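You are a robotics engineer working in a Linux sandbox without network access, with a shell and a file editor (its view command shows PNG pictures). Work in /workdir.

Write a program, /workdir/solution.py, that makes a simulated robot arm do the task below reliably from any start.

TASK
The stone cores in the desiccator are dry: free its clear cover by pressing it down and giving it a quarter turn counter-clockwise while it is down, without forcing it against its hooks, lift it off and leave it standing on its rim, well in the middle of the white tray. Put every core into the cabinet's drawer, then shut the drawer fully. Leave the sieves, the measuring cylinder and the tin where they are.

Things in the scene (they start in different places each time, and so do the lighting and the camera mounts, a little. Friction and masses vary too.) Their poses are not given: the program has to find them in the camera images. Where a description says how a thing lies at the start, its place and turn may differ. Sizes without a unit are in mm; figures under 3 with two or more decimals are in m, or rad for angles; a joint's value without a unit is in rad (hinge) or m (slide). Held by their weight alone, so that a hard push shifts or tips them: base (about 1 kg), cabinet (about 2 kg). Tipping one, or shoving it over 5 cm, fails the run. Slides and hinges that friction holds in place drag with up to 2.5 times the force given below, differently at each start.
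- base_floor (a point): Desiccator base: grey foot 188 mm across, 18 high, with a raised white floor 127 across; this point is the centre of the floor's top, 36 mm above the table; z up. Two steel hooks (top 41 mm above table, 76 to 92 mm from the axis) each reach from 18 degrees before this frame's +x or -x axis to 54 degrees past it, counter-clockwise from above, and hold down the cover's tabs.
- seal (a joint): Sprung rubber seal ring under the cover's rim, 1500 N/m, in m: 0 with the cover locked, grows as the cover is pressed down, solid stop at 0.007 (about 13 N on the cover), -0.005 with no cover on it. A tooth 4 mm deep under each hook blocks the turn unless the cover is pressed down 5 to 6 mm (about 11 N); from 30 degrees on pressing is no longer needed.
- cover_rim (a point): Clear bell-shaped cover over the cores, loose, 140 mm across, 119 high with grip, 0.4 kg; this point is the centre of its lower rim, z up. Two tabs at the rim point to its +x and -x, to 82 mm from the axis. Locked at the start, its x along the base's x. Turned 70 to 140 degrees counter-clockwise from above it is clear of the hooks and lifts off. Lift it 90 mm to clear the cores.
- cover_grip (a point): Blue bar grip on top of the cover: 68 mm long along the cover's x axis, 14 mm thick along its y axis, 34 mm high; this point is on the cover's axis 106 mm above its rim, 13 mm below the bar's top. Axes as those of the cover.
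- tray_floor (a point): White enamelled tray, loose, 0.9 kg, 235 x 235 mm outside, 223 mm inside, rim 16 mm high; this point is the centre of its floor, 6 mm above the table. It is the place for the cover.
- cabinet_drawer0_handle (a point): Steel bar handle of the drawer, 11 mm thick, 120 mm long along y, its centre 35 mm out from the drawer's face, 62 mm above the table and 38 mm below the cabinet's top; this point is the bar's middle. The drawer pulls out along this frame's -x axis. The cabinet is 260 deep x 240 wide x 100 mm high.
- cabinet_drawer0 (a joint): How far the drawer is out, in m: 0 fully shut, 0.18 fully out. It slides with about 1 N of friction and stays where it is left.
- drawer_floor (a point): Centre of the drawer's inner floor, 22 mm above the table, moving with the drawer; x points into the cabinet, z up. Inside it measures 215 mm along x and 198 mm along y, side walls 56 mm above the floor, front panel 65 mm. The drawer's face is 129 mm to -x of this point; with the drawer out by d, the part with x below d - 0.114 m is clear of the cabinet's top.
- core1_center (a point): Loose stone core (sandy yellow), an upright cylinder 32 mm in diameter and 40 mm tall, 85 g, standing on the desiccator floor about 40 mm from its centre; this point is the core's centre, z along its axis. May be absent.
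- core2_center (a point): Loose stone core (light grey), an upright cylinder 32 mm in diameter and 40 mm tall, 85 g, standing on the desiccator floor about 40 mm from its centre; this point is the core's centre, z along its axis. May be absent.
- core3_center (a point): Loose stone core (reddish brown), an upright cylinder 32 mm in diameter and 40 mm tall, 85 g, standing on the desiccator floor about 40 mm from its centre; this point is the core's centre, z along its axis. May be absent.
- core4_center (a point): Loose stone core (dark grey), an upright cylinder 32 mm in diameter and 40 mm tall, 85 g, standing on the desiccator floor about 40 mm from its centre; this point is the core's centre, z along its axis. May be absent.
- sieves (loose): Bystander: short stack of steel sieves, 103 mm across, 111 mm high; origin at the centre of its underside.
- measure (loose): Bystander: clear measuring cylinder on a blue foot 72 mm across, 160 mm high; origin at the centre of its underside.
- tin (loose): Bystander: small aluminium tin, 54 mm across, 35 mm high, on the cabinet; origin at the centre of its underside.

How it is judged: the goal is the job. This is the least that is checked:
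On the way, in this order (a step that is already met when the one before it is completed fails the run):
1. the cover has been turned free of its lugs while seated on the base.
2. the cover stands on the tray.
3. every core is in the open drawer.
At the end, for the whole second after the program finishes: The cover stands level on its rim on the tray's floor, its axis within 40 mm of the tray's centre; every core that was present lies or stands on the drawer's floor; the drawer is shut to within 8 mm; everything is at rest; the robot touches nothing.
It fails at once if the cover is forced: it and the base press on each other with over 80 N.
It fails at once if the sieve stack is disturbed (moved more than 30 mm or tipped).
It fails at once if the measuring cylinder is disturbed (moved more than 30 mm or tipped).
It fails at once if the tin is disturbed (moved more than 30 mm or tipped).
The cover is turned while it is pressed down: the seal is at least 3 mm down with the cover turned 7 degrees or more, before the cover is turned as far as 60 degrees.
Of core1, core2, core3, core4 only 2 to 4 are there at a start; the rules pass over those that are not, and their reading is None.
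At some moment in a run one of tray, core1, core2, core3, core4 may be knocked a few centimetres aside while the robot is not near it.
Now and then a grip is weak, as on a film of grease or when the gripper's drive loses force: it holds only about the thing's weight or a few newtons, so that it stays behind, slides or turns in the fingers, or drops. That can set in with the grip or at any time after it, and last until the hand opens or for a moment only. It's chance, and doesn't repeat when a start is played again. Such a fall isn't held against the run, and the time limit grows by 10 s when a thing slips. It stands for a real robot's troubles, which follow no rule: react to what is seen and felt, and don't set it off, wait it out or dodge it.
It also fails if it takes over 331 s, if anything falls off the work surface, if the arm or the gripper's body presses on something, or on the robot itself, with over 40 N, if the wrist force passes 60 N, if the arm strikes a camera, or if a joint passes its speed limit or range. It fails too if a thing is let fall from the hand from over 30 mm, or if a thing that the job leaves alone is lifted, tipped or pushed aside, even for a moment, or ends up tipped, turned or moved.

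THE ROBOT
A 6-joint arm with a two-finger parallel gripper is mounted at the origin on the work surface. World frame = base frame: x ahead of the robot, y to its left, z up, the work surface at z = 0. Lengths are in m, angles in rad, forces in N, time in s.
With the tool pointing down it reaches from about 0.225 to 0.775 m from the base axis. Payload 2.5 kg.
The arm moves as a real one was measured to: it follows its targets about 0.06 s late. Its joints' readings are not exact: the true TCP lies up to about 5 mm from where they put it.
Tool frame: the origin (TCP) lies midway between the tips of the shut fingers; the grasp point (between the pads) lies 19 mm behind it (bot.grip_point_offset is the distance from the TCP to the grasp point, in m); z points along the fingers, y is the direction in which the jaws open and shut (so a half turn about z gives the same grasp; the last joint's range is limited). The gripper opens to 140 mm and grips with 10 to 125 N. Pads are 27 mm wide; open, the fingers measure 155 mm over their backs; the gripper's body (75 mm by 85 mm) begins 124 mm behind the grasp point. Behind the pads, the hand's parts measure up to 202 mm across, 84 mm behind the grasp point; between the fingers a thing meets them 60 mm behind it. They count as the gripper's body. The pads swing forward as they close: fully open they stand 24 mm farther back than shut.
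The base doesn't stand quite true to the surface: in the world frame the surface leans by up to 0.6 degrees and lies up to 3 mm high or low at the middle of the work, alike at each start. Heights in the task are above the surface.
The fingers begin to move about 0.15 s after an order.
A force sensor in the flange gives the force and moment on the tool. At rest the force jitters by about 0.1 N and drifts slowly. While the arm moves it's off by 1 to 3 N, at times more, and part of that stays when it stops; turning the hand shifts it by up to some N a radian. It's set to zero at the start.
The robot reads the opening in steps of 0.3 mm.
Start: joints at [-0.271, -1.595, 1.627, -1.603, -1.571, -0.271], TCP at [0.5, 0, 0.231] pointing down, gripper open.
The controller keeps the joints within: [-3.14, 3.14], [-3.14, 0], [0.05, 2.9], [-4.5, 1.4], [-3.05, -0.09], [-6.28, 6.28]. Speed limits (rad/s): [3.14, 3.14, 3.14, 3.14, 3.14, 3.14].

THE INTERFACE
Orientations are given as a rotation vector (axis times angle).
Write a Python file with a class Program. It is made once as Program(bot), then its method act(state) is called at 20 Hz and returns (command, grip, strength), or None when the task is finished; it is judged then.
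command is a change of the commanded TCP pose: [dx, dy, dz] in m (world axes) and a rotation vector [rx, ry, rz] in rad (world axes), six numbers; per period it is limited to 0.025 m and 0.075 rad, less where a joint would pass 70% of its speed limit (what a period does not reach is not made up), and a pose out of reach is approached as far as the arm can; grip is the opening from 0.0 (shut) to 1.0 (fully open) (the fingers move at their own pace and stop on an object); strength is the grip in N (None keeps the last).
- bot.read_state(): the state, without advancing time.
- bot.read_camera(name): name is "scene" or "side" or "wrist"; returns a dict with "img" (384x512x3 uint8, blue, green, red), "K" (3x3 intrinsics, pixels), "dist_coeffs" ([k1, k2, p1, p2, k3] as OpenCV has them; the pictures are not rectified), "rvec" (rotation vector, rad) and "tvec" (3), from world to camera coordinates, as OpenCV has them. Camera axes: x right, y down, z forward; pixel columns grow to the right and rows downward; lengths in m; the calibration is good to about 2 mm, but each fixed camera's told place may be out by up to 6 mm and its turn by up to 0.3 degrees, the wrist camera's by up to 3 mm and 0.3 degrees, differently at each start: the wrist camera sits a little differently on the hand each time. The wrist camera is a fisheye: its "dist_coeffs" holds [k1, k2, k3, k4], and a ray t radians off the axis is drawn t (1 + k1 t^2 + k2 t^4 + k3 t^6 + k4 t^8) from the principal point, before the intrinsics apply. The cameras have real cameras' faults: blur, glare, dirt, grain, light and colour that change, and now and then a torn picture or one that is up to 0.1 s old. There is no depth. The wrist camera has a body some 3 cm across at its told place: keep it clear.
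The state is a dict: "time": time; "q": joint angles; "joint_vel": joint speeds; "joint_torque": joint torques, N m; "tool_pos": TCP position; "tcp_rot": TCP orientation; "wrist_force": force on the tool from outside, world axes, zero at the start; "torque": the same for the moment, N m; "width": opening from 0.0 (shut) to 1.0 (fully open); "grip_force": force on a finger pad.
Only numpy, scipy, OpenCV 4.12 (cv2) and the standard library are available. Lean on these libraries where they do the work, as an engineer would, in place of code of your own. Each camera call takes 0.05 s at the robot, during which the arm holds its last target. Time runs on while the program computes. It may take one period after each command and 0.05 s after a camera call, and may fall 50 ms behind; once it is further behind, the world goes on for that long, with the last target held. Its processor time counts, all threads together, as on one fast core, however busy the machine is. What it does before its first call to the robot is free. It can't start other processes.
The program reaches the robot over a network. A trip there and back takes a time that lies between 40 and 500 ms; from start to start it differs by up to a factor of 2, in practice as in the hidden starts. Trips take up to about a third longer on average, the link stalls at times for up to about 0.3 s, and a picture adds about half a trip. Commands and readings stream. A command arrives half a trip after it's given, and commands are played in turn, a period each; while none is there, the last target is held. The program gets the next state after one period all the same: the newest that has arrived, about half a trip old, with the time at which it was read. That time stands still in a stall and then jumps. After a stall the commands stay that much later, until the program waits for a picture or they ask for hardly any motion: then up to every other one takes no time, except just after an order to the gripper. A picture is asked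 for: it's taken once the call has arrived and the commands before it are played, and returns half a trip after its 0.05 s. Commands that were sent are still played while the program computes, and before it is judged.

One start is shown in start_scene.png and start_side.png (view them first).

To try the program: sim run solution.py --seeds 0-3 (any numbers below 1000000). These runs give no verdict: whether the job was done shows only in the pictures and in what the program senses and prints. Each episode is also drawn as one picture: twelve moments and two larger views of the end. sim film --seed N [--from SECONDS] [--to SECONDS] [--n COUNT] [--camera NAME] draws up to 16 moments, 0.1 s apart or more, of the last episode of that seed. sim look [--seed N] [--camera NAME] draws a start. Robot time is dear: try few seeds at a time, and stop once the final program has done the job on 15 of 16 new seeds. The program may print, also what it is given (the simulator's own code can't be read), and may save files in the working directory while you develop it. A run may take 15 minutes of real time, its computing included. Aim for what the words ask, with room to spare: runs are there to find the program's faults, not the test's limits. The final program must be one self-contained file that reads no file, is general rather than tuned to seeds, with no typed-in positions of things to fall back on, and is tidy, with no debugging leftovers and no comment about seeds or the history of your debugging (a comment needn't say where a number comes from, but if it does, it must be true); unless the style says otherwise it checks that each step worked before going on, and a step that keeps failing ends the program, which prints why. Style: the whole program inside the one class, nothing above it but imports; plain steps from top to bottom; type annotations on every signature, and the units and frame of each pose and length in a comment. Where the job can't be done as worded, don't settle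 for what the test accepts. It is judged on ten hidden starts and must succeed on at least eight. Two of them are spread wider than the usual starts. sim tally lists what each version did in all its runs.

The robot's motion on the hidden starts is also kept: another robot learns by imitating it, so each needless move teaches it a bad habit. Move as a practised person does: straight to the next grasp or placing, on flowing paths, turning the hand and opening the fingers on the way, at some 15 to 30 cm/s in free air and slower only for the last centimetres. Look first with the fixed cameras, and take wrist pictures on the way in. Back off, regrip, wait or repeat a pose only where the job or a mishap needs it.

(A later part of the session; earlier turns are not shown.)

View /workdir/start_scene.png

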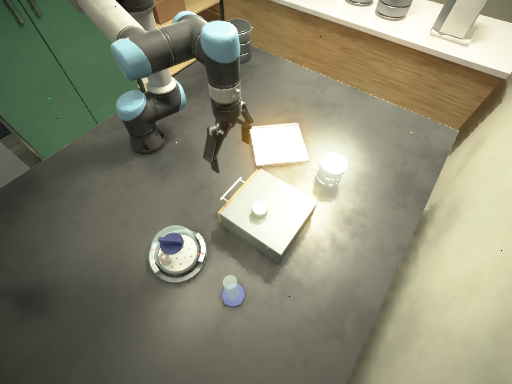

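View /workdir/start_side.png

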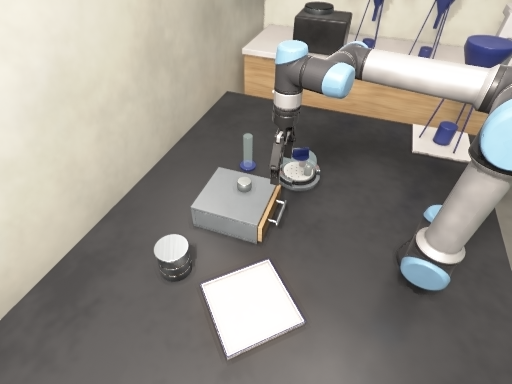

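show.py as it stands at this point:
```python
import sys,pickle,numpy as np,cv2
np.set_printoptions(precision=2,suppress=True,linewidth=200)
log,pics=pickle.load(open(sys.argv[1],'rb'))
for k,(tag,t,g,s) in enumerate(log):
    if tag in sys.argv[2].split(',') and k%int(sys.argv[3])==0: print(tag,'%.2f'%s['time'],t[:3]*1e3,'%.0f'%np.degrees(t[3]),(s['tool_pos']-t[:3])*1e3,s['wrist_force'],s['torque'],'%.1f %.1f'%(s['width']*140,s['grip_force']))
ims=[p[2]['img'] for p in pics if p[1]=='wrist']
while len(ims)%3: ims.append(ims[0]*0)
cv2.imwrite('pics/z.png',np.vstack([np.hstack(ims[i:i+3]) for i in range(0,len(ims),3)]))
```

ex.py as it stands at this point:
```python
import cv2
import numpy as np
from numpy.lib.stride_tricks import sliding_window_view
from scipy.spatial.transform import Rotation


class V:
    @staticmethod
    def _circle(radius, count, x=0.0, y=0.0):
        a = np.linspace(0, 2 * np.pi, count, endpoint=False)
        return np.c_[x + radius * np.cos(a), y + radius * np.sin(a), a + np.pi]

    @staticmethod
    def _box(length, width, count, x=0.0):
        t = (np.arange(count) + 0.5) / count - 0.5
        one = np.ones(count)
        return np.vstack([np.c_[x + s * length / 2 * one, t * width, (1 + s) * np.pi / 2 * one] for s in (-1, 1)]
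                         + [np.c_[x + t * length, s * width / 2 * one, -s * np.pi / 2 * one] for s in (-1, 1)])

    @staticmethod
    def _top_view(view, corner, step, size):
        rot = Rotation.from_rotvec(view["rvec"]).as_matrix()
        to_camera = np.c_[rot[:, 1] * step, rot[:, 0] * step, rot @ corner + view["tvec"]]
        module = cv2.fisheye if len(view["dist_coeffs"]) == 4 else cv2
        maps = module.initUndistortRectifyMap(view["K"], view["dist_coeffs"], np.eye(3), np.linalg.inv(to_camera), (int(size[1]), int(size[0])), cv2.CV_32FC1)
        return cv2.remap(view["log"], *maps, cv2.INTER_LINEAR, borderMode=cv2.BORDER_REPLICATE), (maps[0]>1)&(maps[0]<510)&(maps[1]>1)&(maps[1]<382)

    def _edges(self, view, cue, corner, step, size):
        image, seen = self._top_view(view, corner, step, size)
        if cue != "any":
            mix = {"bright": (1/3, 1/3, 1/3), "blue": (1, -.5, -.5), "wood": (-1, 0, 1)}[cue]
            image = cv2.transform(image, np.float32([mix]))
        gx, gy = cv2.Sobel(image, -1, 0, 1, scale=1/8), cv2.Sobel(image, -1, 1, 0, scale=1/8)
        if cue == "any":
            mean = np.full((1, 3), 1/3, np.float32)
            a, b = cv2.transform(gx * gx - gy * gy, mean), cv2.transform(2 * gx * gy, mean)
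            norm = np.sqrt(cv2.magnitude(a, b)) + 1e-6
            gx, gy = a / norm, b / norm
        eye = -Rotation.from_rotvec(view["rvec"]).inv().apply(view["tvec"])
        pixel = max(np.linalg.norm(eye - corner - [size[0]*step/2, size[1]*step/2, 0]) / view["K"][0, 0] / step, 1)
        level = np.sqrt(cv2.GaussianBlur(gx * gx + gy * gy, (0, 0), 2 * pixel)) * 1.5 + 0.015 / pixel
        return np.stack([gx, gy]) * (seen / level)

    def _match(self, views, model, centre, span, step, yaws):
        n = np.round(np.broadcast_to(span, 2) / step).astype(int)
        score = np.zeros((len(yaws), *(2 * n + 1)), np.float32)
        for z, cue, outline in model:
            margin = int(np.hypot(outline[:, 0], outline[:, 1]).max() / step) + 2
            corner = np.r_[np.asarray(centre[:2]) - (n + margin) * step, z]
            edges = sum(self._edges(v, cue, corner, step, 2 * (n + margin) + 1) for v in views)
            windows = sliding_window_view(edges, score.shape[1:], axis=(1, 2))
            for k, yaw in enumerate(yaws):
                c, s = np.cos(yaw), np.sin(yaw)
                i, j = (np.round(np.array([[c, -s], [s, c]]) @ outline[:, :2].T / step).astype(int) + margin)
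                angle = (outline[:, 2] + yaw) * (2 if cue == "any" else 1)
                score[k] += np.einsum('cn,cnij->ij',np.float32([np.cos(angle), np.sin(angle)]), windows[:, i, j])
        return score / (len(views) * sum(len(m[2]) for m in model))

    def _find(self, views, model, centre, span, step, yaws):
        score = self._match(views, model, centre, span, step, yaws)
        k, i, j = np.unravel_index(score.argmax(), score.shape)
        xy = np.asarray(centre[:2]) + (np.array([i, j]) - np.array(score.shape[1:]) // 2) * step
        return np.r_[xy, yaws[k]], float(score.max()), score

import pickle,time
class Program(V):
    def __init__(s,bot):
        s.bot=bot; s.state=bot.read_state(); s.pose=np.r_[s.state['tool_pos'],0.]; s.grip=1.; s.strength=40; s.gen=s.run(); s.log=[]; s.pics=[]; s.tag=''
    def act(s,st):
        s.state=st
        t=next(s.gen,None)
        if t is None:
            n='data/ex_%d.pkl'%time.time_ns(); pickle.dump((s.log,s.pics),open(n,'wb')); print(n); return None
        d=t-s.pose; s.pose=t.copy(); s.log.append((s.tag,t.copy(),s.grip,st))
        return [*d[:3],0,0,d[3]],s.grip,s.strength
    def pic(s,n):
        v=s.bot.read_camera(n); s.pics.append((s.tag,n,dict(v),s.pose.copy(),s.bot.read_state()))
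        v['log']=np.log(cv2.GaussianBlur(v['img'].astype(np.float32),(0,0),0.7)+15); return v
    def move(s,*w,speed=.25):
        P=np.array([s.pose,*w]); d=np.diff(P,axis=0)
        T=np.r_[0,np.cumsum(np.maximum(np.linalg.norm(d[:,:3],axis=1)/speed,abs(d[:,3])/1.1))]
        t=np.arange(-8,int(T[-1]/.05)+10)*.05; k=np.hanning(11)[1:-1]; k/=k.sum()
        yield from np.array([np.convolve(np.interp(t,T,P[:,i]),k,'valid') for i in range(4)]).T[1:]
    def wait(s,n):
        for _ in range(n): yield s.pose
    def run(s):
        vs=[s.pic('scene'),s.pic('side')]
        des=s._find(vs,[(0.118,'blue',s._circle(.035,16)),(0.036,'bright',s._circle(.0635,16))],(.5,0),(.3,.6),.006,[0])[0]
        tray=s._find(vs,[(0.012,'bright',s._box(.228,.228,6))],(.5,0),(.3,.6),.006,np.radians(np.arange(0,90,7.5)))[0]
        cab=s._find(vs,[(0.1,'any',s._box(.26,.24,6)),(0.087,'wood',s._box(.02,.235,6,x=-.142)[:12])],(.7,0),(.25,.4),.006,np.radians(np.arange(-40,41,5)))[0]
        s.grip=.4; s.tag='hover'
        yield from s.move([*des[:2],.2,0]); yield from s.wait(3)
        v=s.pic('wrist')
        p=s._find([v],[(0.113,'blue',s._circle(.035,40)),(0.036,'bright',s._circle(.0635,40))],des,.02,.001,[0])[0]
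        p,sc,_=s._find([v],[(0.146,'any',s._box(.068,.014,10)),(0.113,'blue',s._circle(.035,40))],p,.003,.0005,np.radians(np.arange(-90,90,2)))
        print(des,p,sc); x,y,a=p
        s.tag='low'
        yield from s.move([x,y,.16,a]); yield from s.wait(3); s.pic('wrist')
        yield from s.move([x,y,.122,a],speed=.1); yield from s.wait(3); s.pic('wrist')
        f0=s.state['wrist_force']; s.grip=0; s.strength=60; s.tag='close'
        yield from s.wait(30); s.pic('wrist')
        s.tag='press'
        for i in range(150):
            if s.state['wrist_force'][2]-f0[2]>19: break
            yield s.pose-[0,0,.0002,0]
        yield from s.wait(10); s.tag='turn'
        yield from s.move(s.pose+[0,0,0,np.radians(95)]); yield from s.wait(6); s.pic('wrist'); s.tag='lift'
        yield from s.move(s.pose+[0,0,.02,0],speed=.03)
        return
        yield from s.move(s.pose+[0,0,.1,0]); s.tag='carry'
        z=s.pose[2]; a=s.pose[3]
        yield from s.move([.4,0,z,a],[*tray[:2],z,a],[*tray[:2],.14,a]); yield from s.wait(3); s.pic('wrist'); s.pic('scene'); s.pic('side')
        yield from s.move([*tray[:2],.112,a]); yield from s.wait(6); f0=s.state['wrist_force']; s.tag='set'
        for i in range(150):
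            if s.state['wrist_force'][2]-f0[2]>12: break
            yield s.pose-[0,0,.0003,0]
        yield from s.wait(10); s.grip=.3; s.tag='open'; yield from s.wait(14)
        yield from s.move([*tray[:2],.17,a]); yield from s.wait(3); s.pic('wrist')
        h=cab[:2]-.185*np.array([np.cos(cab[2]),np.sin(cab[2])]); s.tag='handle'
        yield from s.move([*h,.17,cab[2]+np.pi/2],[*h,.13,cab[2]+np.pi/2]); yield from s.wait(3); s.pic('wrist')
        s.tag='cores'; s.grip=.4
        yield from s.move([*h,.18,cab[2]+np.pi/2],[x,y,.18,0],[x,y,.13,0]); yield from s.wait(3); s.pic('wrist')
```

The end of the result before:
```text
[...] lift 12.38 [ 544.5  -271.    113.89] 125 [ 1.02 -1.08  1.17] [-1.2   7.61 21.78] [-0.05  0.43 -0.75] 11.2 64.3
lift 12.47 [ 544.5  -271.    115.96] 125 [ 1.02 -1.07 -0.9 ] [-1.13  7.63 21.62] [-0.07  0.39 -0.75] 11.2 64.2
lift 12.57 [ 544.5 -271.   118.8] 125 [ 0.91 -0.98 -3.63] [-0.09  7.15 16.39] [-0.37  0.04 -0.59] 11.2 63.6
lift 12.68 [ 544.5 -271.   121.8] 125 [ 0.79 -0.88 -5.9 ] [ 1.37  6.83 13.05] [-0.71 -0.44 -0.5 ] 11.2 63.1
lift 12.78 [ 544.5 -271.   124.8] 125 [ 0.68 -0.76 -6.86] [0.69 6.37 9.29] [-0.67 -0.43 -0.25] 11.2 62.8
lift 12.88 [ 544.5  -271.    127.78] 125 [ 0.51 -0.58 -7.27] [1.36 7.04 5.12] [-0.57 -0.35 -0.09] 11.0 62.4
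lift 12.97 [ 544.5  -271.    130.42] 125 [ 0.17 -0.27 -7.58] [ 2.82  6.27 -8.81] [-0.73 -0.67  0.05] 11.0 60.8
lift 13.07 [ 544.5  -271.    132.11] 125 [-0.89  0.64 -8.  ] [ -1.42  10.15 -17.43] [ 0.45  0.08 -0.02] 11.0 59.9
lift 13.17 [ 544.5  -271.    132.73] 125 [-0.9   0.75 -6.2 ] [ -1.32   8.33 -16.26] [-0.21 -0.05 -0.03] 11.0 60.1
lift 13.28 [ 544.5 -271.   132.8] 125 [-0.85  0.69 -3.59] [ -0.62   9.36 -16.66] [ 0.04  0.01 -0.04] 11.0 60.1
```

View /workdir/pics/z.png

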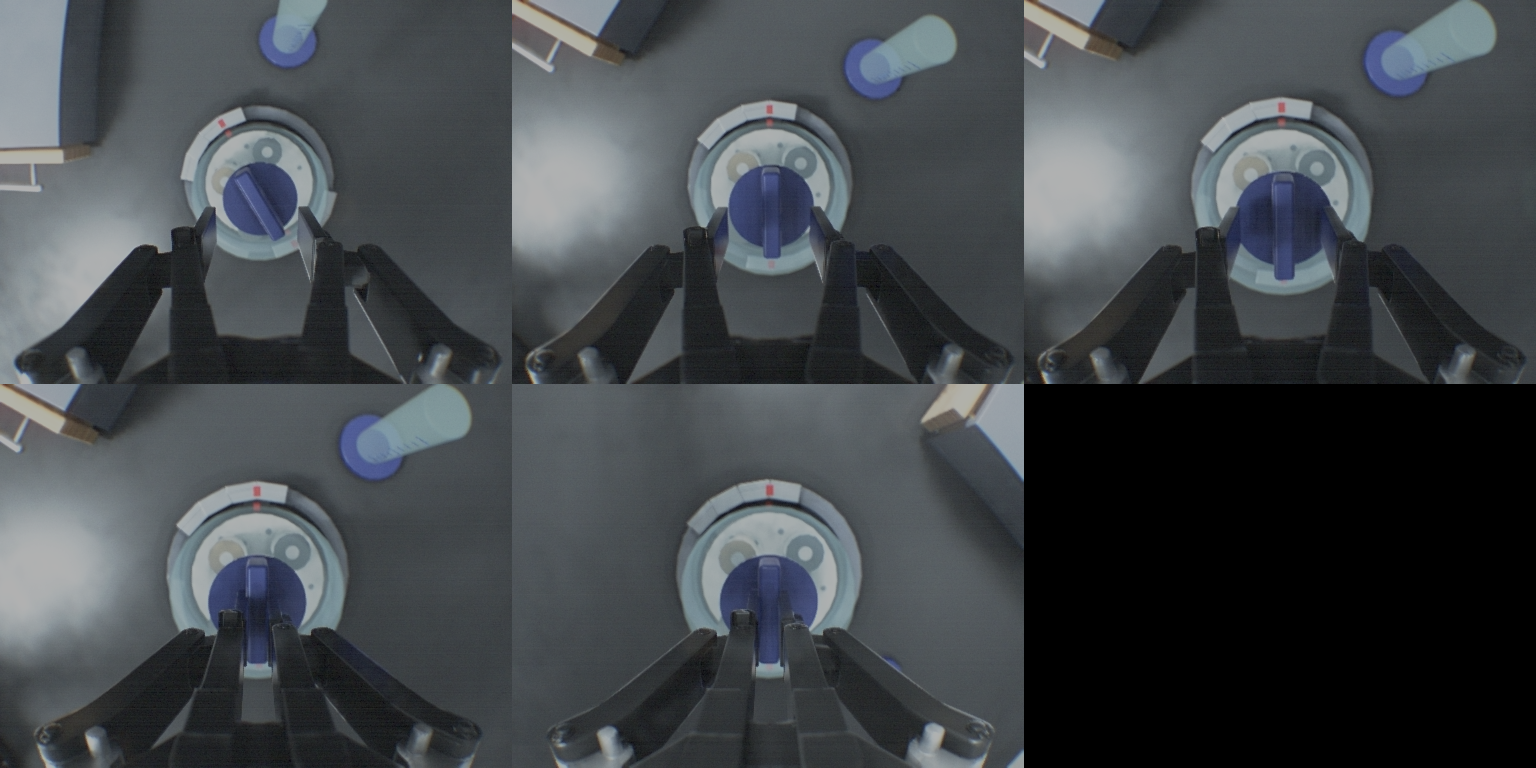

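```bash
cd /workdir; python3 - <<'E'
t=open('ex.py').read()
a=t.index("        f0=s.state['wrist_force']; s.grip=0"); b=t.index("        yield from s.move(s.pose+[0,0,.1,0]); s.tag='carry'")
t=t[:a]+'''        yield from s.wait(4)
        f0=s.state['wrist_force']; m0=s.state['torque']; s.grip=0; s.strength=35; s.tag='close'
        yield from s.wait(14)
        s.tag='press'
        def step(dyaw):
            F=s.state['wrist_force'][2]-f0[2]; M=s.state['torque']-m0
            goal=s.state['tool_pos'][2]-(12-F)/1500-12/12500
            return s.pose+[*np.clip(np.array([-M[1],M[0]])*.0001,-.0003,.0003),np.clip((goal-s.pose[2])*.4,-.0007,.0003),dyaw]
        for i in range(25): yield step(0)
        s.tag='turn'
        for d in np.convolve(np.full(33,np.radians(95)/33),np.ones(8)/8): yield step(d)
        yield from s.wait(6); s.pic('wrist'); s.tag='lift'
        yield from s.move(s.pose+[0,0,.02,0],speed=.05); yield from s.wait(6)
        if s.state['wrist_force'][2]-f0[2]<-9: return
'''+t[b:]
t=t.replace("[x,y,.122,a]","[x,y,.124,a]").replace("[*tray[:2],.112,a]","[*tray[:2],.115,a]").replace("f0[2]>12: break\n            yield s.pose-[0,0,.0003,0]","f0[2]>5: break\n            yield s.pose-[0,0,.0004,0]")
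open('ex.py','w').write(t)
E
sim run ex.py --seeds 1; python3 show.py $(ls -t data/ex_*|head -1) close,press,turn,lift,set,open 2
```

View /workdir/pics/z.png

```text
seed 1: ran (12.44 s)
  peaks (forces smoothed over 0.04 s; joint_speed as a share of its limit): {'wrist_N': 17.17, 'joint_speed': 0.35}
  printed:
    [ 0.548 -0.27   0.   ] [ 0.5445     -0.271       0.52359878] 0.6143556833267212
    data/ex_1799217188159358564.pkl
seed 1 drawn, picture: /workdir/pics/film_36_1.png
1 run
close 5.28 [ 544.5 -271.   124. ] 30 [-0.01 -0.   -0.01] [1.72 2.74 0.52] [ 0.02 -0.01  0.02] 55.9 0.0
close 5.38 [ 544.5 -271.   124. ] 30 [-0.  0.  0.] [1.77 2.59 1.02] [ 0.01 -0.02  0.03] 55.9 0.0
close 5.48 [ 544.5 -271.   124. ] 30 [0.01 0.   0.  ] [1.78 2.88 0.49] [ 0.01 -0.02  0.04] 55.9 0.0
close 5.58 [ 544.5 -271.   124. ] 30 [ 0.   -0.01 -0.  ] [1.53 2.69 0.94] [ 0.01 -0.01  0.04] 55.9 0.0
close 5.67 [ 544.5 -271.   124. ] 30 [-0. -0. -0.] [1.52 2.43 0.78] [ 0.01 -0.02  0.04] 41.9 0.0
close 5.78 [ 544.5 -271.   124. ] 30 [ 0.13 -0.26  0.1 ] [1.37 1.47 3.38] [-0.09  0.05  0.29] 13.2 15.9
close 5.88 [ 544.5 -271.   124. ] 30 [ 0.08 -0.38  0.27] [1.8  0.25 2.42] [-0.54  0.01  0.01] 12.1 38.1
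press 5.98 [ 544.5  -271.06  123.3 ] 30 [ 0.08 -0.33  0.97] [1.71 0.14 2.59] [-0.53  0.    0.01] 12.1 38.1
press 6.08 [ 544.5  -271.17  121.9 ] 30 [ 0.09 -0.21  2.37] [1.92 0.08 2.57] [-0.54  0.01  0.01] 12.1 38.1
press 6.17 [ 544.49 -271.27  120.5 ] 30 [ 0.09 -0.11  3.77] [1.57 0.32 2.59] [-0.51  0.03  0.  ] 12.1 38.1
press 6.27 [ 544.46 -271.35  119.1 ] 30 [ 0.19 -0.11  4.46] [0.87 1.05 4.54] [-0.33  0.16  0.02] 12.1 38.3
press 6.38 [ 544.4  -271.37  117.78] 30 [ 0.27 -0.18  4.25] [0.21 1.54 6.2 ] [-0.03  0.31  0.  ] 12.1 38.5
press 6.48 [ 544.31 -271.34  117.17] 30 [ 0.38 -0.27  3.59] [1.15 2.11 7.77] [ 0.25  0.48 -0.01] 12.1 38.7
press 6.58 [ 544.2  -271.26  117.05] 30 [ 0.52 -0.38  2.56] [ 0.58  3.42 10.13] [ 0.44  0.59 -0.  ] 12.1 38.9
press 6.68 [ 544.08 -271.16  116.96] 30 [ 0.62 -0.49  1.6 ] [ 0.57  3.05 11.48] [0.54 0.6  0.  ] 12.1 39.0
press 6.78 [ 543.96 -271.05  117.  ] 30 [ 0.71 -0.58  1.13] [ 0.91  2.98 12.18] [ 0.51  0.52 -0.02] 12.1 39.1
press 6.88 [ 543.88 -270.97  116.99] 30 [ 0.75 -0.63  1.11] [ 1.56  3.2  12.35] [0.42 0.39 0.01] 12.1 39.1
press 6.98 [ 543.83 -270.91  116.93] 30 [ 0.74 -0.63  1.21] [ 2.28  2.45 12.11] [ 0.27  0.19 -0.  ] 12.1 39.1
press 7.08 [ 543.81 -270.88  117.1 ] 30 [ 0.72 -0.62  1.07] [ 2.86  1.89 12.66] [ 0.16  0.03 -0.01] 12.1 39.1
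press 7.18 [ 543.82 -270.86  117.07] 30 [ 0.69 -0.61  1.11] [ 2.78  1.48 12.08] [ 0.07 -0.08 -0.01] 12.1 39.1
turn 7.28 [ 543.84 -270.86  117.03] 31 [ 0.64 -0.58  1.15] [ 3.44  1.36 12.19] [ 0.01 -0.15  0.01] 12.1 39.1
turn 7.38 [ 543.87 -270.87  117.14] 34 [ 0.61 -0.56  1.21] [ 3.11  1.25 12.4 ] [-0.01 -0.15 -0.02] 12.1 39.0
turn 7.47 [ 543.9  -270.87  117.21] 38 [ 0.59 -0.55  1.09] [ 2.99  1.03 12.5 ] [-0.02 -0.13 -0.14] 12.1 39.1
turn 7.58 [ 543.88 -270.87  117.03] 43 [ 0.55 -0.54  1.19] [ 2.    1.88 12.17] [ 0.13  0.14 -0.52] 12.1 39.2
turn 7.67 [ 543.83 -270.83  116.92] 49 [ 0.55 -0.54  1.35] [ 2.4   1.42 11.93] [ 0.2   0.3  -0.53] 12.1 39.2
turn 7.78 [ 543.76 -270.79  117.29] 54 [ 0.62 -0.58  0.96] [ 1.94  2.43 13.  ] [ 0.22  0.37 -0.52] 12.1 39.2
turn 7.88 [ 543.68 -270.76  117.11] 60 [ 0.66 -0.61  0.99] [ 2.25  3.04 11.63] [ 0.19  0.36 -0.53] 12.1 39.2
turn 7.97 [ 543.61 -270.73  117.26] 66 [ 0.67 -0.62  0.86] [ 3.05  3.9  12.79] [ 0.16  0.35 -0.51] 12.1 39.2
turn 8.08 [ 543.54 -270.7   117.24] 72 [ 0.66 -0.62  1.24] [ 1.62  4.41 12.22] [ 0.15  0.38 -0.49] 12.1 39.1
turn 8.18 [ 543.46 -270.68  117.12] 78 [ 0.67 -0.61  1.18] [ 2.38  4.22 12.17] [ 0.09  0.37 -0.51] 12.1 39.1
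turn 8.28 [ 543.38 -270.67  117.06] 83 [ 0.67 -0.61  1.28] [ 1.    5.   12.66] [ 0.09  0.38 -0.51] 12.1 39.1
turn 8.38 [ 543.3  -270.66  117.23] 89 [ 0.67 -0.61  1.07] [ 1.62  5.85 12.83] [ 0.06  0.4  -0.51] 12.1 39.1
turn 8.47 [ 543.21 -270.65  116.73] 95 [ 0.71 -0.59  1.39] [ 2.24  6.12 11.45] [ 0.07  0.41 -0.52] 12.1 39.2
turn 8.58 [ 543.14 -270.64  116.46] 101 [ 0.69 -0.58  1.71] [ 1.56  7.   11.26] [ 0.02  0.39 -0.51] 12.1 39.2
turn 8.68 [ 543.05 -270.64  116.61] 106 [ 0.7  -0.59  1.59] [ 1.51  6.61 11.24] [ 0.02  0.4  -0.53] 12.1 39.2
turn 8.78 [ 542.97 -270.65  116.48] 112 [ 0.72 -0.59  1.34] [ 1.57  7.63 12.01] [-0.01  0.39 -0.55] 12.1 39.2
turn 8.88 [ 542.89 -270.66  116.66] 117 [ 0.71 -0.58  1.15] [ 0.38  6.53 12.27] [-0.02  0.39 -0.56] 12.1 39.2
turn 8.98 [ 542.82 -270.67  116.39] 121 [ 0.74 -0.59  1.37] [ 0.32  7.57 12.1 ] [-0.05  0.36 -0.55] 12.1 39.2
turn 9.08 [ 542.74 -270.69  116.48] 124 [ 0.72 -0.59  1.33] [ 0.82  6.79 12.32] [-0.05  0.36 -0.57] 12.1 39.2
turn 9.18 [ 542.67 -270.71  116.87] 125 [ 0.75 -0.59  0.85] [ 0.28  8.54 12.9 ] [-0.1   0.32 -0.56] 12.1 39.2
turn 9.28 [ 542.67 -270.71  116.87] 125 [ 0.68 -0.59  0.73] [-1.1   9.11 11.97] [-0.09  0.32 -0.55] 12.1 39.3
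turn 9.38 [ 542.67 -270.71  116.87] 125 [ 0.58 -0.59  0.95] [-1.19  7.11 12.28] [-0.08  0.27 -0.56] 12.1 39.2
turn 9.48 [ 542.67 -270.71  116.87] 125 [ 0.57 -0.61  1.24] [-0.21  7.97 11.9 ] [-0.12  0.21 -0.57] 12.1 39.2
lift 9.88 [ 542.67 -270.71  117.14] 125 [ 0.56 -0.61  0.95] [-0.25  8.12 12.12] [-0.13  0.2  -0.57] 12.1 39.2
lift 9.97 [ 542.67 -270.71  118.69] 125 [ 0.56 -0.61 -0.6 ] [-0.33  7.83 11.97] [-0.13  0.21 -0.57] 12.1 39.2
lift 10.07 [ 542.67 -270.71  122.14] 125 [ 0.55 -0.61 -4.01] [-0.01  7.68 11.92] [-0.16  0.17 -0.57] 12.1 39.2
lift 10.18 [ 542.67 -270.71  126.87] 125 [ 0.51 -0.58 -8.26] [ 0.41  7.88 11.31] [-0.18  0.13 -0.58] 12.1 39.1
lift 10.28 [ 542.67 -270.71  131.6 ] 125 [  0.44  -0.53 -11.1 ] [0.27 6.73 7.78] [-0.27  0.09 -0.36] 12.1 38.7
lift 10.38 [ 542.67 -270.71  135.06] 125 [  0.24  -0.33 -11.1 ] [0.44 7.52 3.13] [-0.28  0.06 -0.08] 12.1 38.2
lift 10.47 [ 542.67 -270.71  136.6 ] 125 [ -0.79   0.47 -10.09] [ -0.12   9.46 -17.63] [ 0.34 -0.17 -0.04] 12.1 36.1
lift 10.57 [ 542.67 -270.71  136.87] 125 [-0.88  0.69 -5.98] [ -0.8    7.71 -17.44] [-0.41 -0.11 -0.03] 12.1 36.2
lift 10.68 [ 542.67 -270.71  136.87] 125 [-0.79  0.66 -2.95] [ -1.36   8.35 -16.81] [ 0.08  0.   -0.01] 12.1 36.2
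lift 10.78 [ 542.67 -270.71  136.87] 125 [-0.8   0.65 -1.82] [ -0.95   8.16 -16.92] [-0.03 -0.02 -0.02] 12.1 36.2
lift 10.88 [ 542.67 -270.71  136.87] 125 [-0.83  0.67 -1.72] [ -0.51   8.42 -17.08] [-0.03 -0.03 -0.03] 12.1 36.2
```

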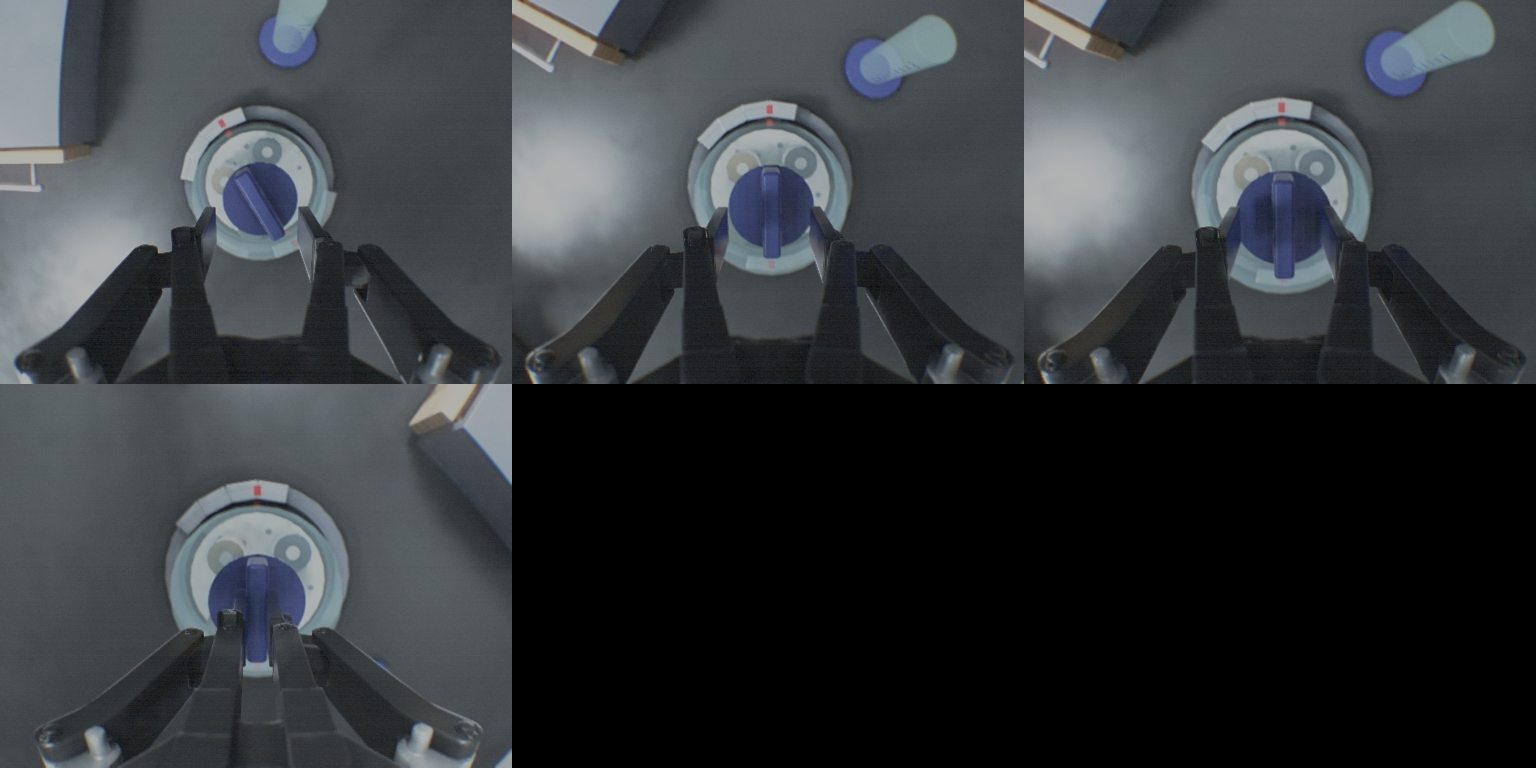

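```bash
cd /workdir; python3 - <<'E'
import pickle,glob,numpy as np,cv2
from scipy.spatial.transform import Rotation as R
np.set_printoptions(precision=2,suppress=True,linewidth=200)
ims=[]
for f in sorted(glob.glob('data/ex_*')):
    log,pics=pickle.load(open(f,'rb'))
    n=0
    for k,(tag,t,g,s) in enumerate(log):
        M=R.from_rotvec(s['tcp_rot']).as_matrix()
        if (tag=='turn' and (n:=n+1)<14) or (tag in('press','close') and k%8==0) or (tag=='lift' and abs(s['torque'][2])>.04): print(tag,'%.2f yaw %.2f z %.2f'%(s['time'],np.degrees(np.arctan2(M[1,0],M[0,0])),s['tool_pos'][2]*1e3),np.degrees(M[:2,2]),s['wrist_force'],s['torque'],s['joint_torque'][5].round(2))
    w=[p[2]['img'] for p in pics if p[1]=='wrist']
    ims.append(np.hstack([cv2.resize(i[85:215,160:355],None,fx=5,fy=5,interpolation=cv2.INTER_CUBIC) for i in (w[2],w[-1])]))
cv2.imwrite('pics/z.png',np.vstack(ims))
E
sim film --seed 1 --from 5.5 --to 8.5 --n 6 --camera wrist
```

View /workdir/pics/z.png

```text
close 5.38 yaw 30.00 z 122.00 [0. 0.] [1.88 2.56 1.13] [ 0.01 -0.02  0.03] 0.0
close 5.78 yaw 29.99 z 122.33 [ 0.03 -0.05] [1.33 0.35 3.51] [-0.42  0.1  -0.03] 0.01
close 6.17 yaw 29.99 z 122.34 [ 0.03 -0.05] [0.86 0.4  3.6 ] [-0.42  0.11 -0.03] -0.06
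press 6.58 yaw 29.99 z 122.34 [ 0.03 -0.05] [0.66 0.6  3.86] [-0.42  0.11 -0.02] -0.04
press 7.28 yaw 29.99 z 121.65 [ 0.03 -0.06] [0.94 0.1  4.46] [-0.38  0.2  -0.02] -0.08
press 7.67 yaw 29.99 z 120.25 [ 0.05 -0.07] [0.66 0.41 6.59] [-0.25  0.39 -0.03] -0.12
press 8.08 yaw 29.99 z 118.78 [ 0.06 -0.08] [0.65 0.78 9.43] [-0.09  0.59 -0.04] -0.02
press 8.47 yaw 29.99 z 117.41 [ 0.07 -0.09] [-0.09  1.39 10.77] [ 0.07  0.78 -0.02] -0.1
press 8.88 yaw 29.99 z 115.95 [ 0.08 -0.1 ] [-1.32  1.96 13.34] [ 0.24  1.   -0.03] 0.05
press 9.28 yaw 29.99 z 115.10 [ 0.13 -0.14] [-3.95  4.1  23.89] [ 1.03  2.06 -0.01] -0.02
turn 9.68 yaw 29.99 z 115.04 [ 0.16 -0.17] [-4.94  5.07 27.68] [ 1.34  2.52 -0.01] -0.06
turn 9.73 yaw 29.99 z 115.04 [ 0.16 -0.17] [-5.13  4.88 27.81] [ 1.34  2.5  -0.01] -0.07
turn 9.78 yaw 29.99 z 115.04 [ 0.16 -0.17] [-4.81  4.78 27.51] [ 1.34  2.5  -0.02] -0.04
turn 9.83 yaw 29.99 z 115.04 [ 0.16 -0.17] [-4.98  4.89 27.7 ] [ 1.33  2.5  -0.02] -0.05
turn 9.88 yaw 30.00 z 115.04 [ 0.16 -0.17] [-5.04  4.83 27.81] [ 1.35  2.49 -0.02] -0.13
turn 9.93 yaw 30.04 z 115.04 [ 0.16 -0.17] [-4.87  5.12 27.7 ] [ 1.34  2.5  -0.09] -0.4
turn 9.98 yaw 30.24 z 115.04 [ 0.16 -0.17] [-5.1   5.03 27.29] [ 1.35  2.56 -0.26] -0.92
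turn 10.03 yaw 30.75 z 115.05 [ 0.16 -0.17] [-4.63  4.77 27.7 ] [ 1.34  2.61 -0.7 ] -1.73
turn 10.08 yaw 31.76 z 115.06 [ 0.17 -0.17] [-0.59  3.61 25.59] [ 0.9   1.62 -0.71] -2.04
turn 10.13 yaw 33.37 z 115.06 [ 0.2  -0.18] [ 0.54  2.78 24.78] [ 0.61  1.09 -0.78] -2.08
turn 10.18 yaw 35.56 z 115.06 [ 0.22 -0.19] [ 1.61  3.66 24.58] [ 0.43  0.75 -0.76] -1.87
turn 10.23 yaw 38.22 z 115.07 [ 0.23 -0.19] [ 1.32  2.51 24.37] [ 0.34  0.58 -0.74] -1.57
turn 10.28 yaw 41.19 z 115.06 [ 0.23 -0.2 ] [ 2.75  2.1  23.63] [ 0.3   0.51 -0.73] -1.27
lift 11.93 yaw 124.95 z 115.07 [ 0.24 -0.21] [-1.12  7.68 21.86] [-0.05  0.43 -0.76] -0.67
lift 12.27 yaw 124.96 z 115.06 [ 0.23 -0.21] [-1.14  7.73 21.63] [-0.06  0.42 -0.76] -0.79
lift 12.32 yaw 124.96 z 115.05 [ 0.23 -0.21] [-0.99  7.85 21.92] [-0.05  0.43 -0.75] -0.76
lift 12.38 yaw 124.96 z 115.06 [ 0.23 -0.21] [-1.2   7.61 21.78] [-0.05  0.43 -0.75] -0.76
lift 12.43 yaw 124.96 z 115.07 [ 0.23 -0.21] [-1.24  7.68 21.96] [-0.06  0.43 -0.77] -0.77
lift 12.47 yaw 124.96 z 115.06 [ 0.23 -0.21] [-1.13  7.63 21.62] [-0.07  0.39 -0.75] -0.76
lift 12.53 yaw 124.96 z 115.10 [ 0.23 -0.21] [-0.74  7.29 19.94] [-0.18  0.23 -0.76] -0.74
lift 12.57 yaw 124.96 z 115.17 [ 0.21 -0.19] [-0.09  7.15 16.39] [-0.37  0.04 -0.59] -0.51
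lift 12.62 yaw 124.97 z 115.32 [ 0.18 -0.17] [ 0.92  6.67 12.73] [-0.63 -0.3  -0.49] -0.43
lift 12.68 yaw 124.97 z 115.90 [ 0.17 -0.16] [ 1.37  6.83 13.05] [-0.71 -0.44 -0.5 ] -0.47
lift 12.72 yaw 124.97 z 116.82 [ 0.16 -0.15] [ 0.69  5.97 11.12] [-0.69 -0.41 -0.35] -0.35
lift 12.78 yaw 124.98 z 117.94 [ 0.14 -0.14] [0.69 6.37 9.29] [-0.67 -0.43 -0.25] -0.28
lift 12.82 yaw 124.98 z 119.20 [ 0.13 -0.12] [1.22 6.78 7.37] [-0.63 -0.39 -0.17] -0.11
lift 12.88 yaw 124.99 z 120.51 [ 0.11 -0.1 ] [1.36 7.04 5.12] [-0.57 -0.35 -0.09] -0.04
lift 12.97 yaw 125.00 z 122.84 [ 0.03 -0.04] [ 2.82  6.27 -8.81] [-0.73 -0.67  0.05] 0.04
lift 13.01 yaw 125.00 z 123.19 [-0.05  0.02] [ -0.66   5.61 -14.11] [-0.6   0.04  0.05] 0.1
lift 13.28 yaw 125.00 z 129.21 [-0.19  0.15] [ -0.62   9.36 -16.66] [ 0.04  0.01 -0.04] -0.11
close 5.38 yaw 30.00 z 124.00 [0. 0.] [1.77 2.59 1.02] [ 0.01 -0.02  0.03] 0.0
close 5.78 yaw 30.00 z 124.10 [ 0.02 -0.04] [1.37 1.47 3.38] [-0.09  0.05  0.29] 0.19
press 6.17 yaw 29.99 z 124.27 [ 0.03 -0.05] [1.57 0.32 2.59] [-0.51  0.03  0.  ] -0.03
press 6.58 yaw 29.99 z 119.61 [ 0.07 -0.06] [ 0.58  3.42 10.13] [ 0.44  0.59 -0.  ] -0.03
press 6.98 yaw 30.00 z 118.14 [ 0.12 -0.09] [ 2.28  2.45 12.11] [ 0.27  0.19 -0.  ] -0.01
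turn 7.23 yaw 30.00 z 118.16 [ 0.14 -0.11] [ 3.25  1.35 12.25] [ 0.04 -0.12 -0.01] -0.09
turn 7.28 yaw 30.00 z 118.17 [ 0.14 -0.11] [ 3.44  1.36 12.19] [ 0.01 -0.15  0.01] -0.06
turn 7.33 yaw 30.00 z 118.25 [ 0.14 -0.11] [ 3.11  1.45 12.15] [-0.01 -0.17 -0.01] -0.0
turn 7.38 yaw 30.00 z 118.35 [ 0.14 -0.11] [ 3.11  1.25 12.4 ] [-0.01 -0.15 -0.02] -0.06
turn 7.42 yaw 30.00 z 118.34 [ 0.14 -0.11] [ 2.81  1.07 12.12] [ 0.01 -0.15 -0.04] -0.46
turn 7.47 yaw 30.13 z 118.30 [ 0.14 -0.11] [ 2.99  1.03 12.5 ] [-0.02 -0.13 -0.14] -0.72
turn 7.53 yaw 30.78 z 118.25 [ 0.14 -0.11] [ 2.32  1.4  11.73] [-0.03 -0.01 -0.61] -1.41
turn 7.58 yaw 31.70 z 118.22 [ 0.13 -0.11] [ 2.    1.88 12.17] [ 0.13  0.14 -0.52] -1.32
turn 7.63 yaw 32.97 z 118.25 [ 0.12 -0.1 ] [ 2.51  1.96 11.72] [ 0.17  0.24 -0.54] -1.32
turn 7.67 yaw 34.31 z 118.26 [ 0.12 -0.1 ] [ 2.4   1.42 11.93] [ 0.2   0.3  -0.53] -1.3
turn 7.72 yaw 36.24 z 118.29 [ 0.11 -0.1 ] [ 2.55  2.16 12.51] [ 0.22  0.33 -0.53] -1.43
turn 7.78 yaw 38.54 z 118.25 [ 0.11 -0.1 ] [ 1.94  2.43 13.  ] [ 0.22  0.37 -0.52] -1.4
turn 7.83 yaw 41.19 z 118.18 [ 0.11 -0.1 ] [ 0.77  4.23 13.34] [ 0.2   0.36 -0.51] -1.08
lift 9.52 yaw 124.95 z 118.11 [ 0.13 -0.12] [-0.23  7.9  12.05] [-0.12  0.21 -0.57] -0.41
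lift 9.88 yaw 124.97 z 118.09 [ 0.13 -0.12] [-0.25  8.12 12.12] [-0.13  0.2  -0.57] -0.54
lift 9.93 yaw 124.97 z 118.09 [ 0.13 -0.12] [-0.35  7.95 12.15] [-0.13  0.2  -0.56] -0.55
lift 9.97 yaw 124.97 z 118.09 [ 0.13 -0.12] [-0.33  7.83 11.97] [-0.13  0.21 -0.57] -0.53
lift 10.03 yaw 124.97 z 118.10 [ 0.13 -0.12] [-0.35  7.86 11.89] [-0.14  0.21 -0.57] -0.52
lift 10.07 yaw 124.97 z 118.13 [ 0.13 -0.12] [-0.01  7.68 11.92] [-0.16  0.17 -0.57] -0.47
lift 10.12 yaw 124.97 z 118.27 [ 0.12 -0.12] [-0.1   7.88 12.1 ] [-0.16  0.16 -0.56] -0.52
lift 10.18 yaw 124.97 z 118.62 [ 0.12 -0.11] [ 0.41  7.88 11.31] [-0.18  0.13 -0.58] -0.67
lift 10.22 yaw 124.97 z 119.34 [ 0.11 -0.11] [0.44 7.22 9.3 ] [-0.27  0.08 -0.5 ] -0.44
lift 10.28 yaw 124.97 z 120.50 [ 0.1 -0.1] [0.27 6.73 7.78] [-0.27  0.09 -0.36] -0.32
lift 10.32 yaw 124.98 z 122.06 [ 0.08 -0.08] [0.65 6.85 6.24] [-0.31 -0.03 -0.22] -0.15
lift 10.38 yaw 124.99 z 123.96 [ 0.05 -0.06] [0.44 7.52 3.13] [-0.28  0.06 -0.08] -0.06
lift 10.43 yaw 125.00 z 125.36 [-0.07  0.03] [ -1.53   7.39 -16.76] [-0.62  0.22  0.06] 0.05
lift 10.93 yaw 125.00 z 135.12 [-0.19  0.16] [ -0.52   8.23 -17.13] [-0.01  0.01 -0.04] 0.06
picture: /workdir/pics/part_0_1.png
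```

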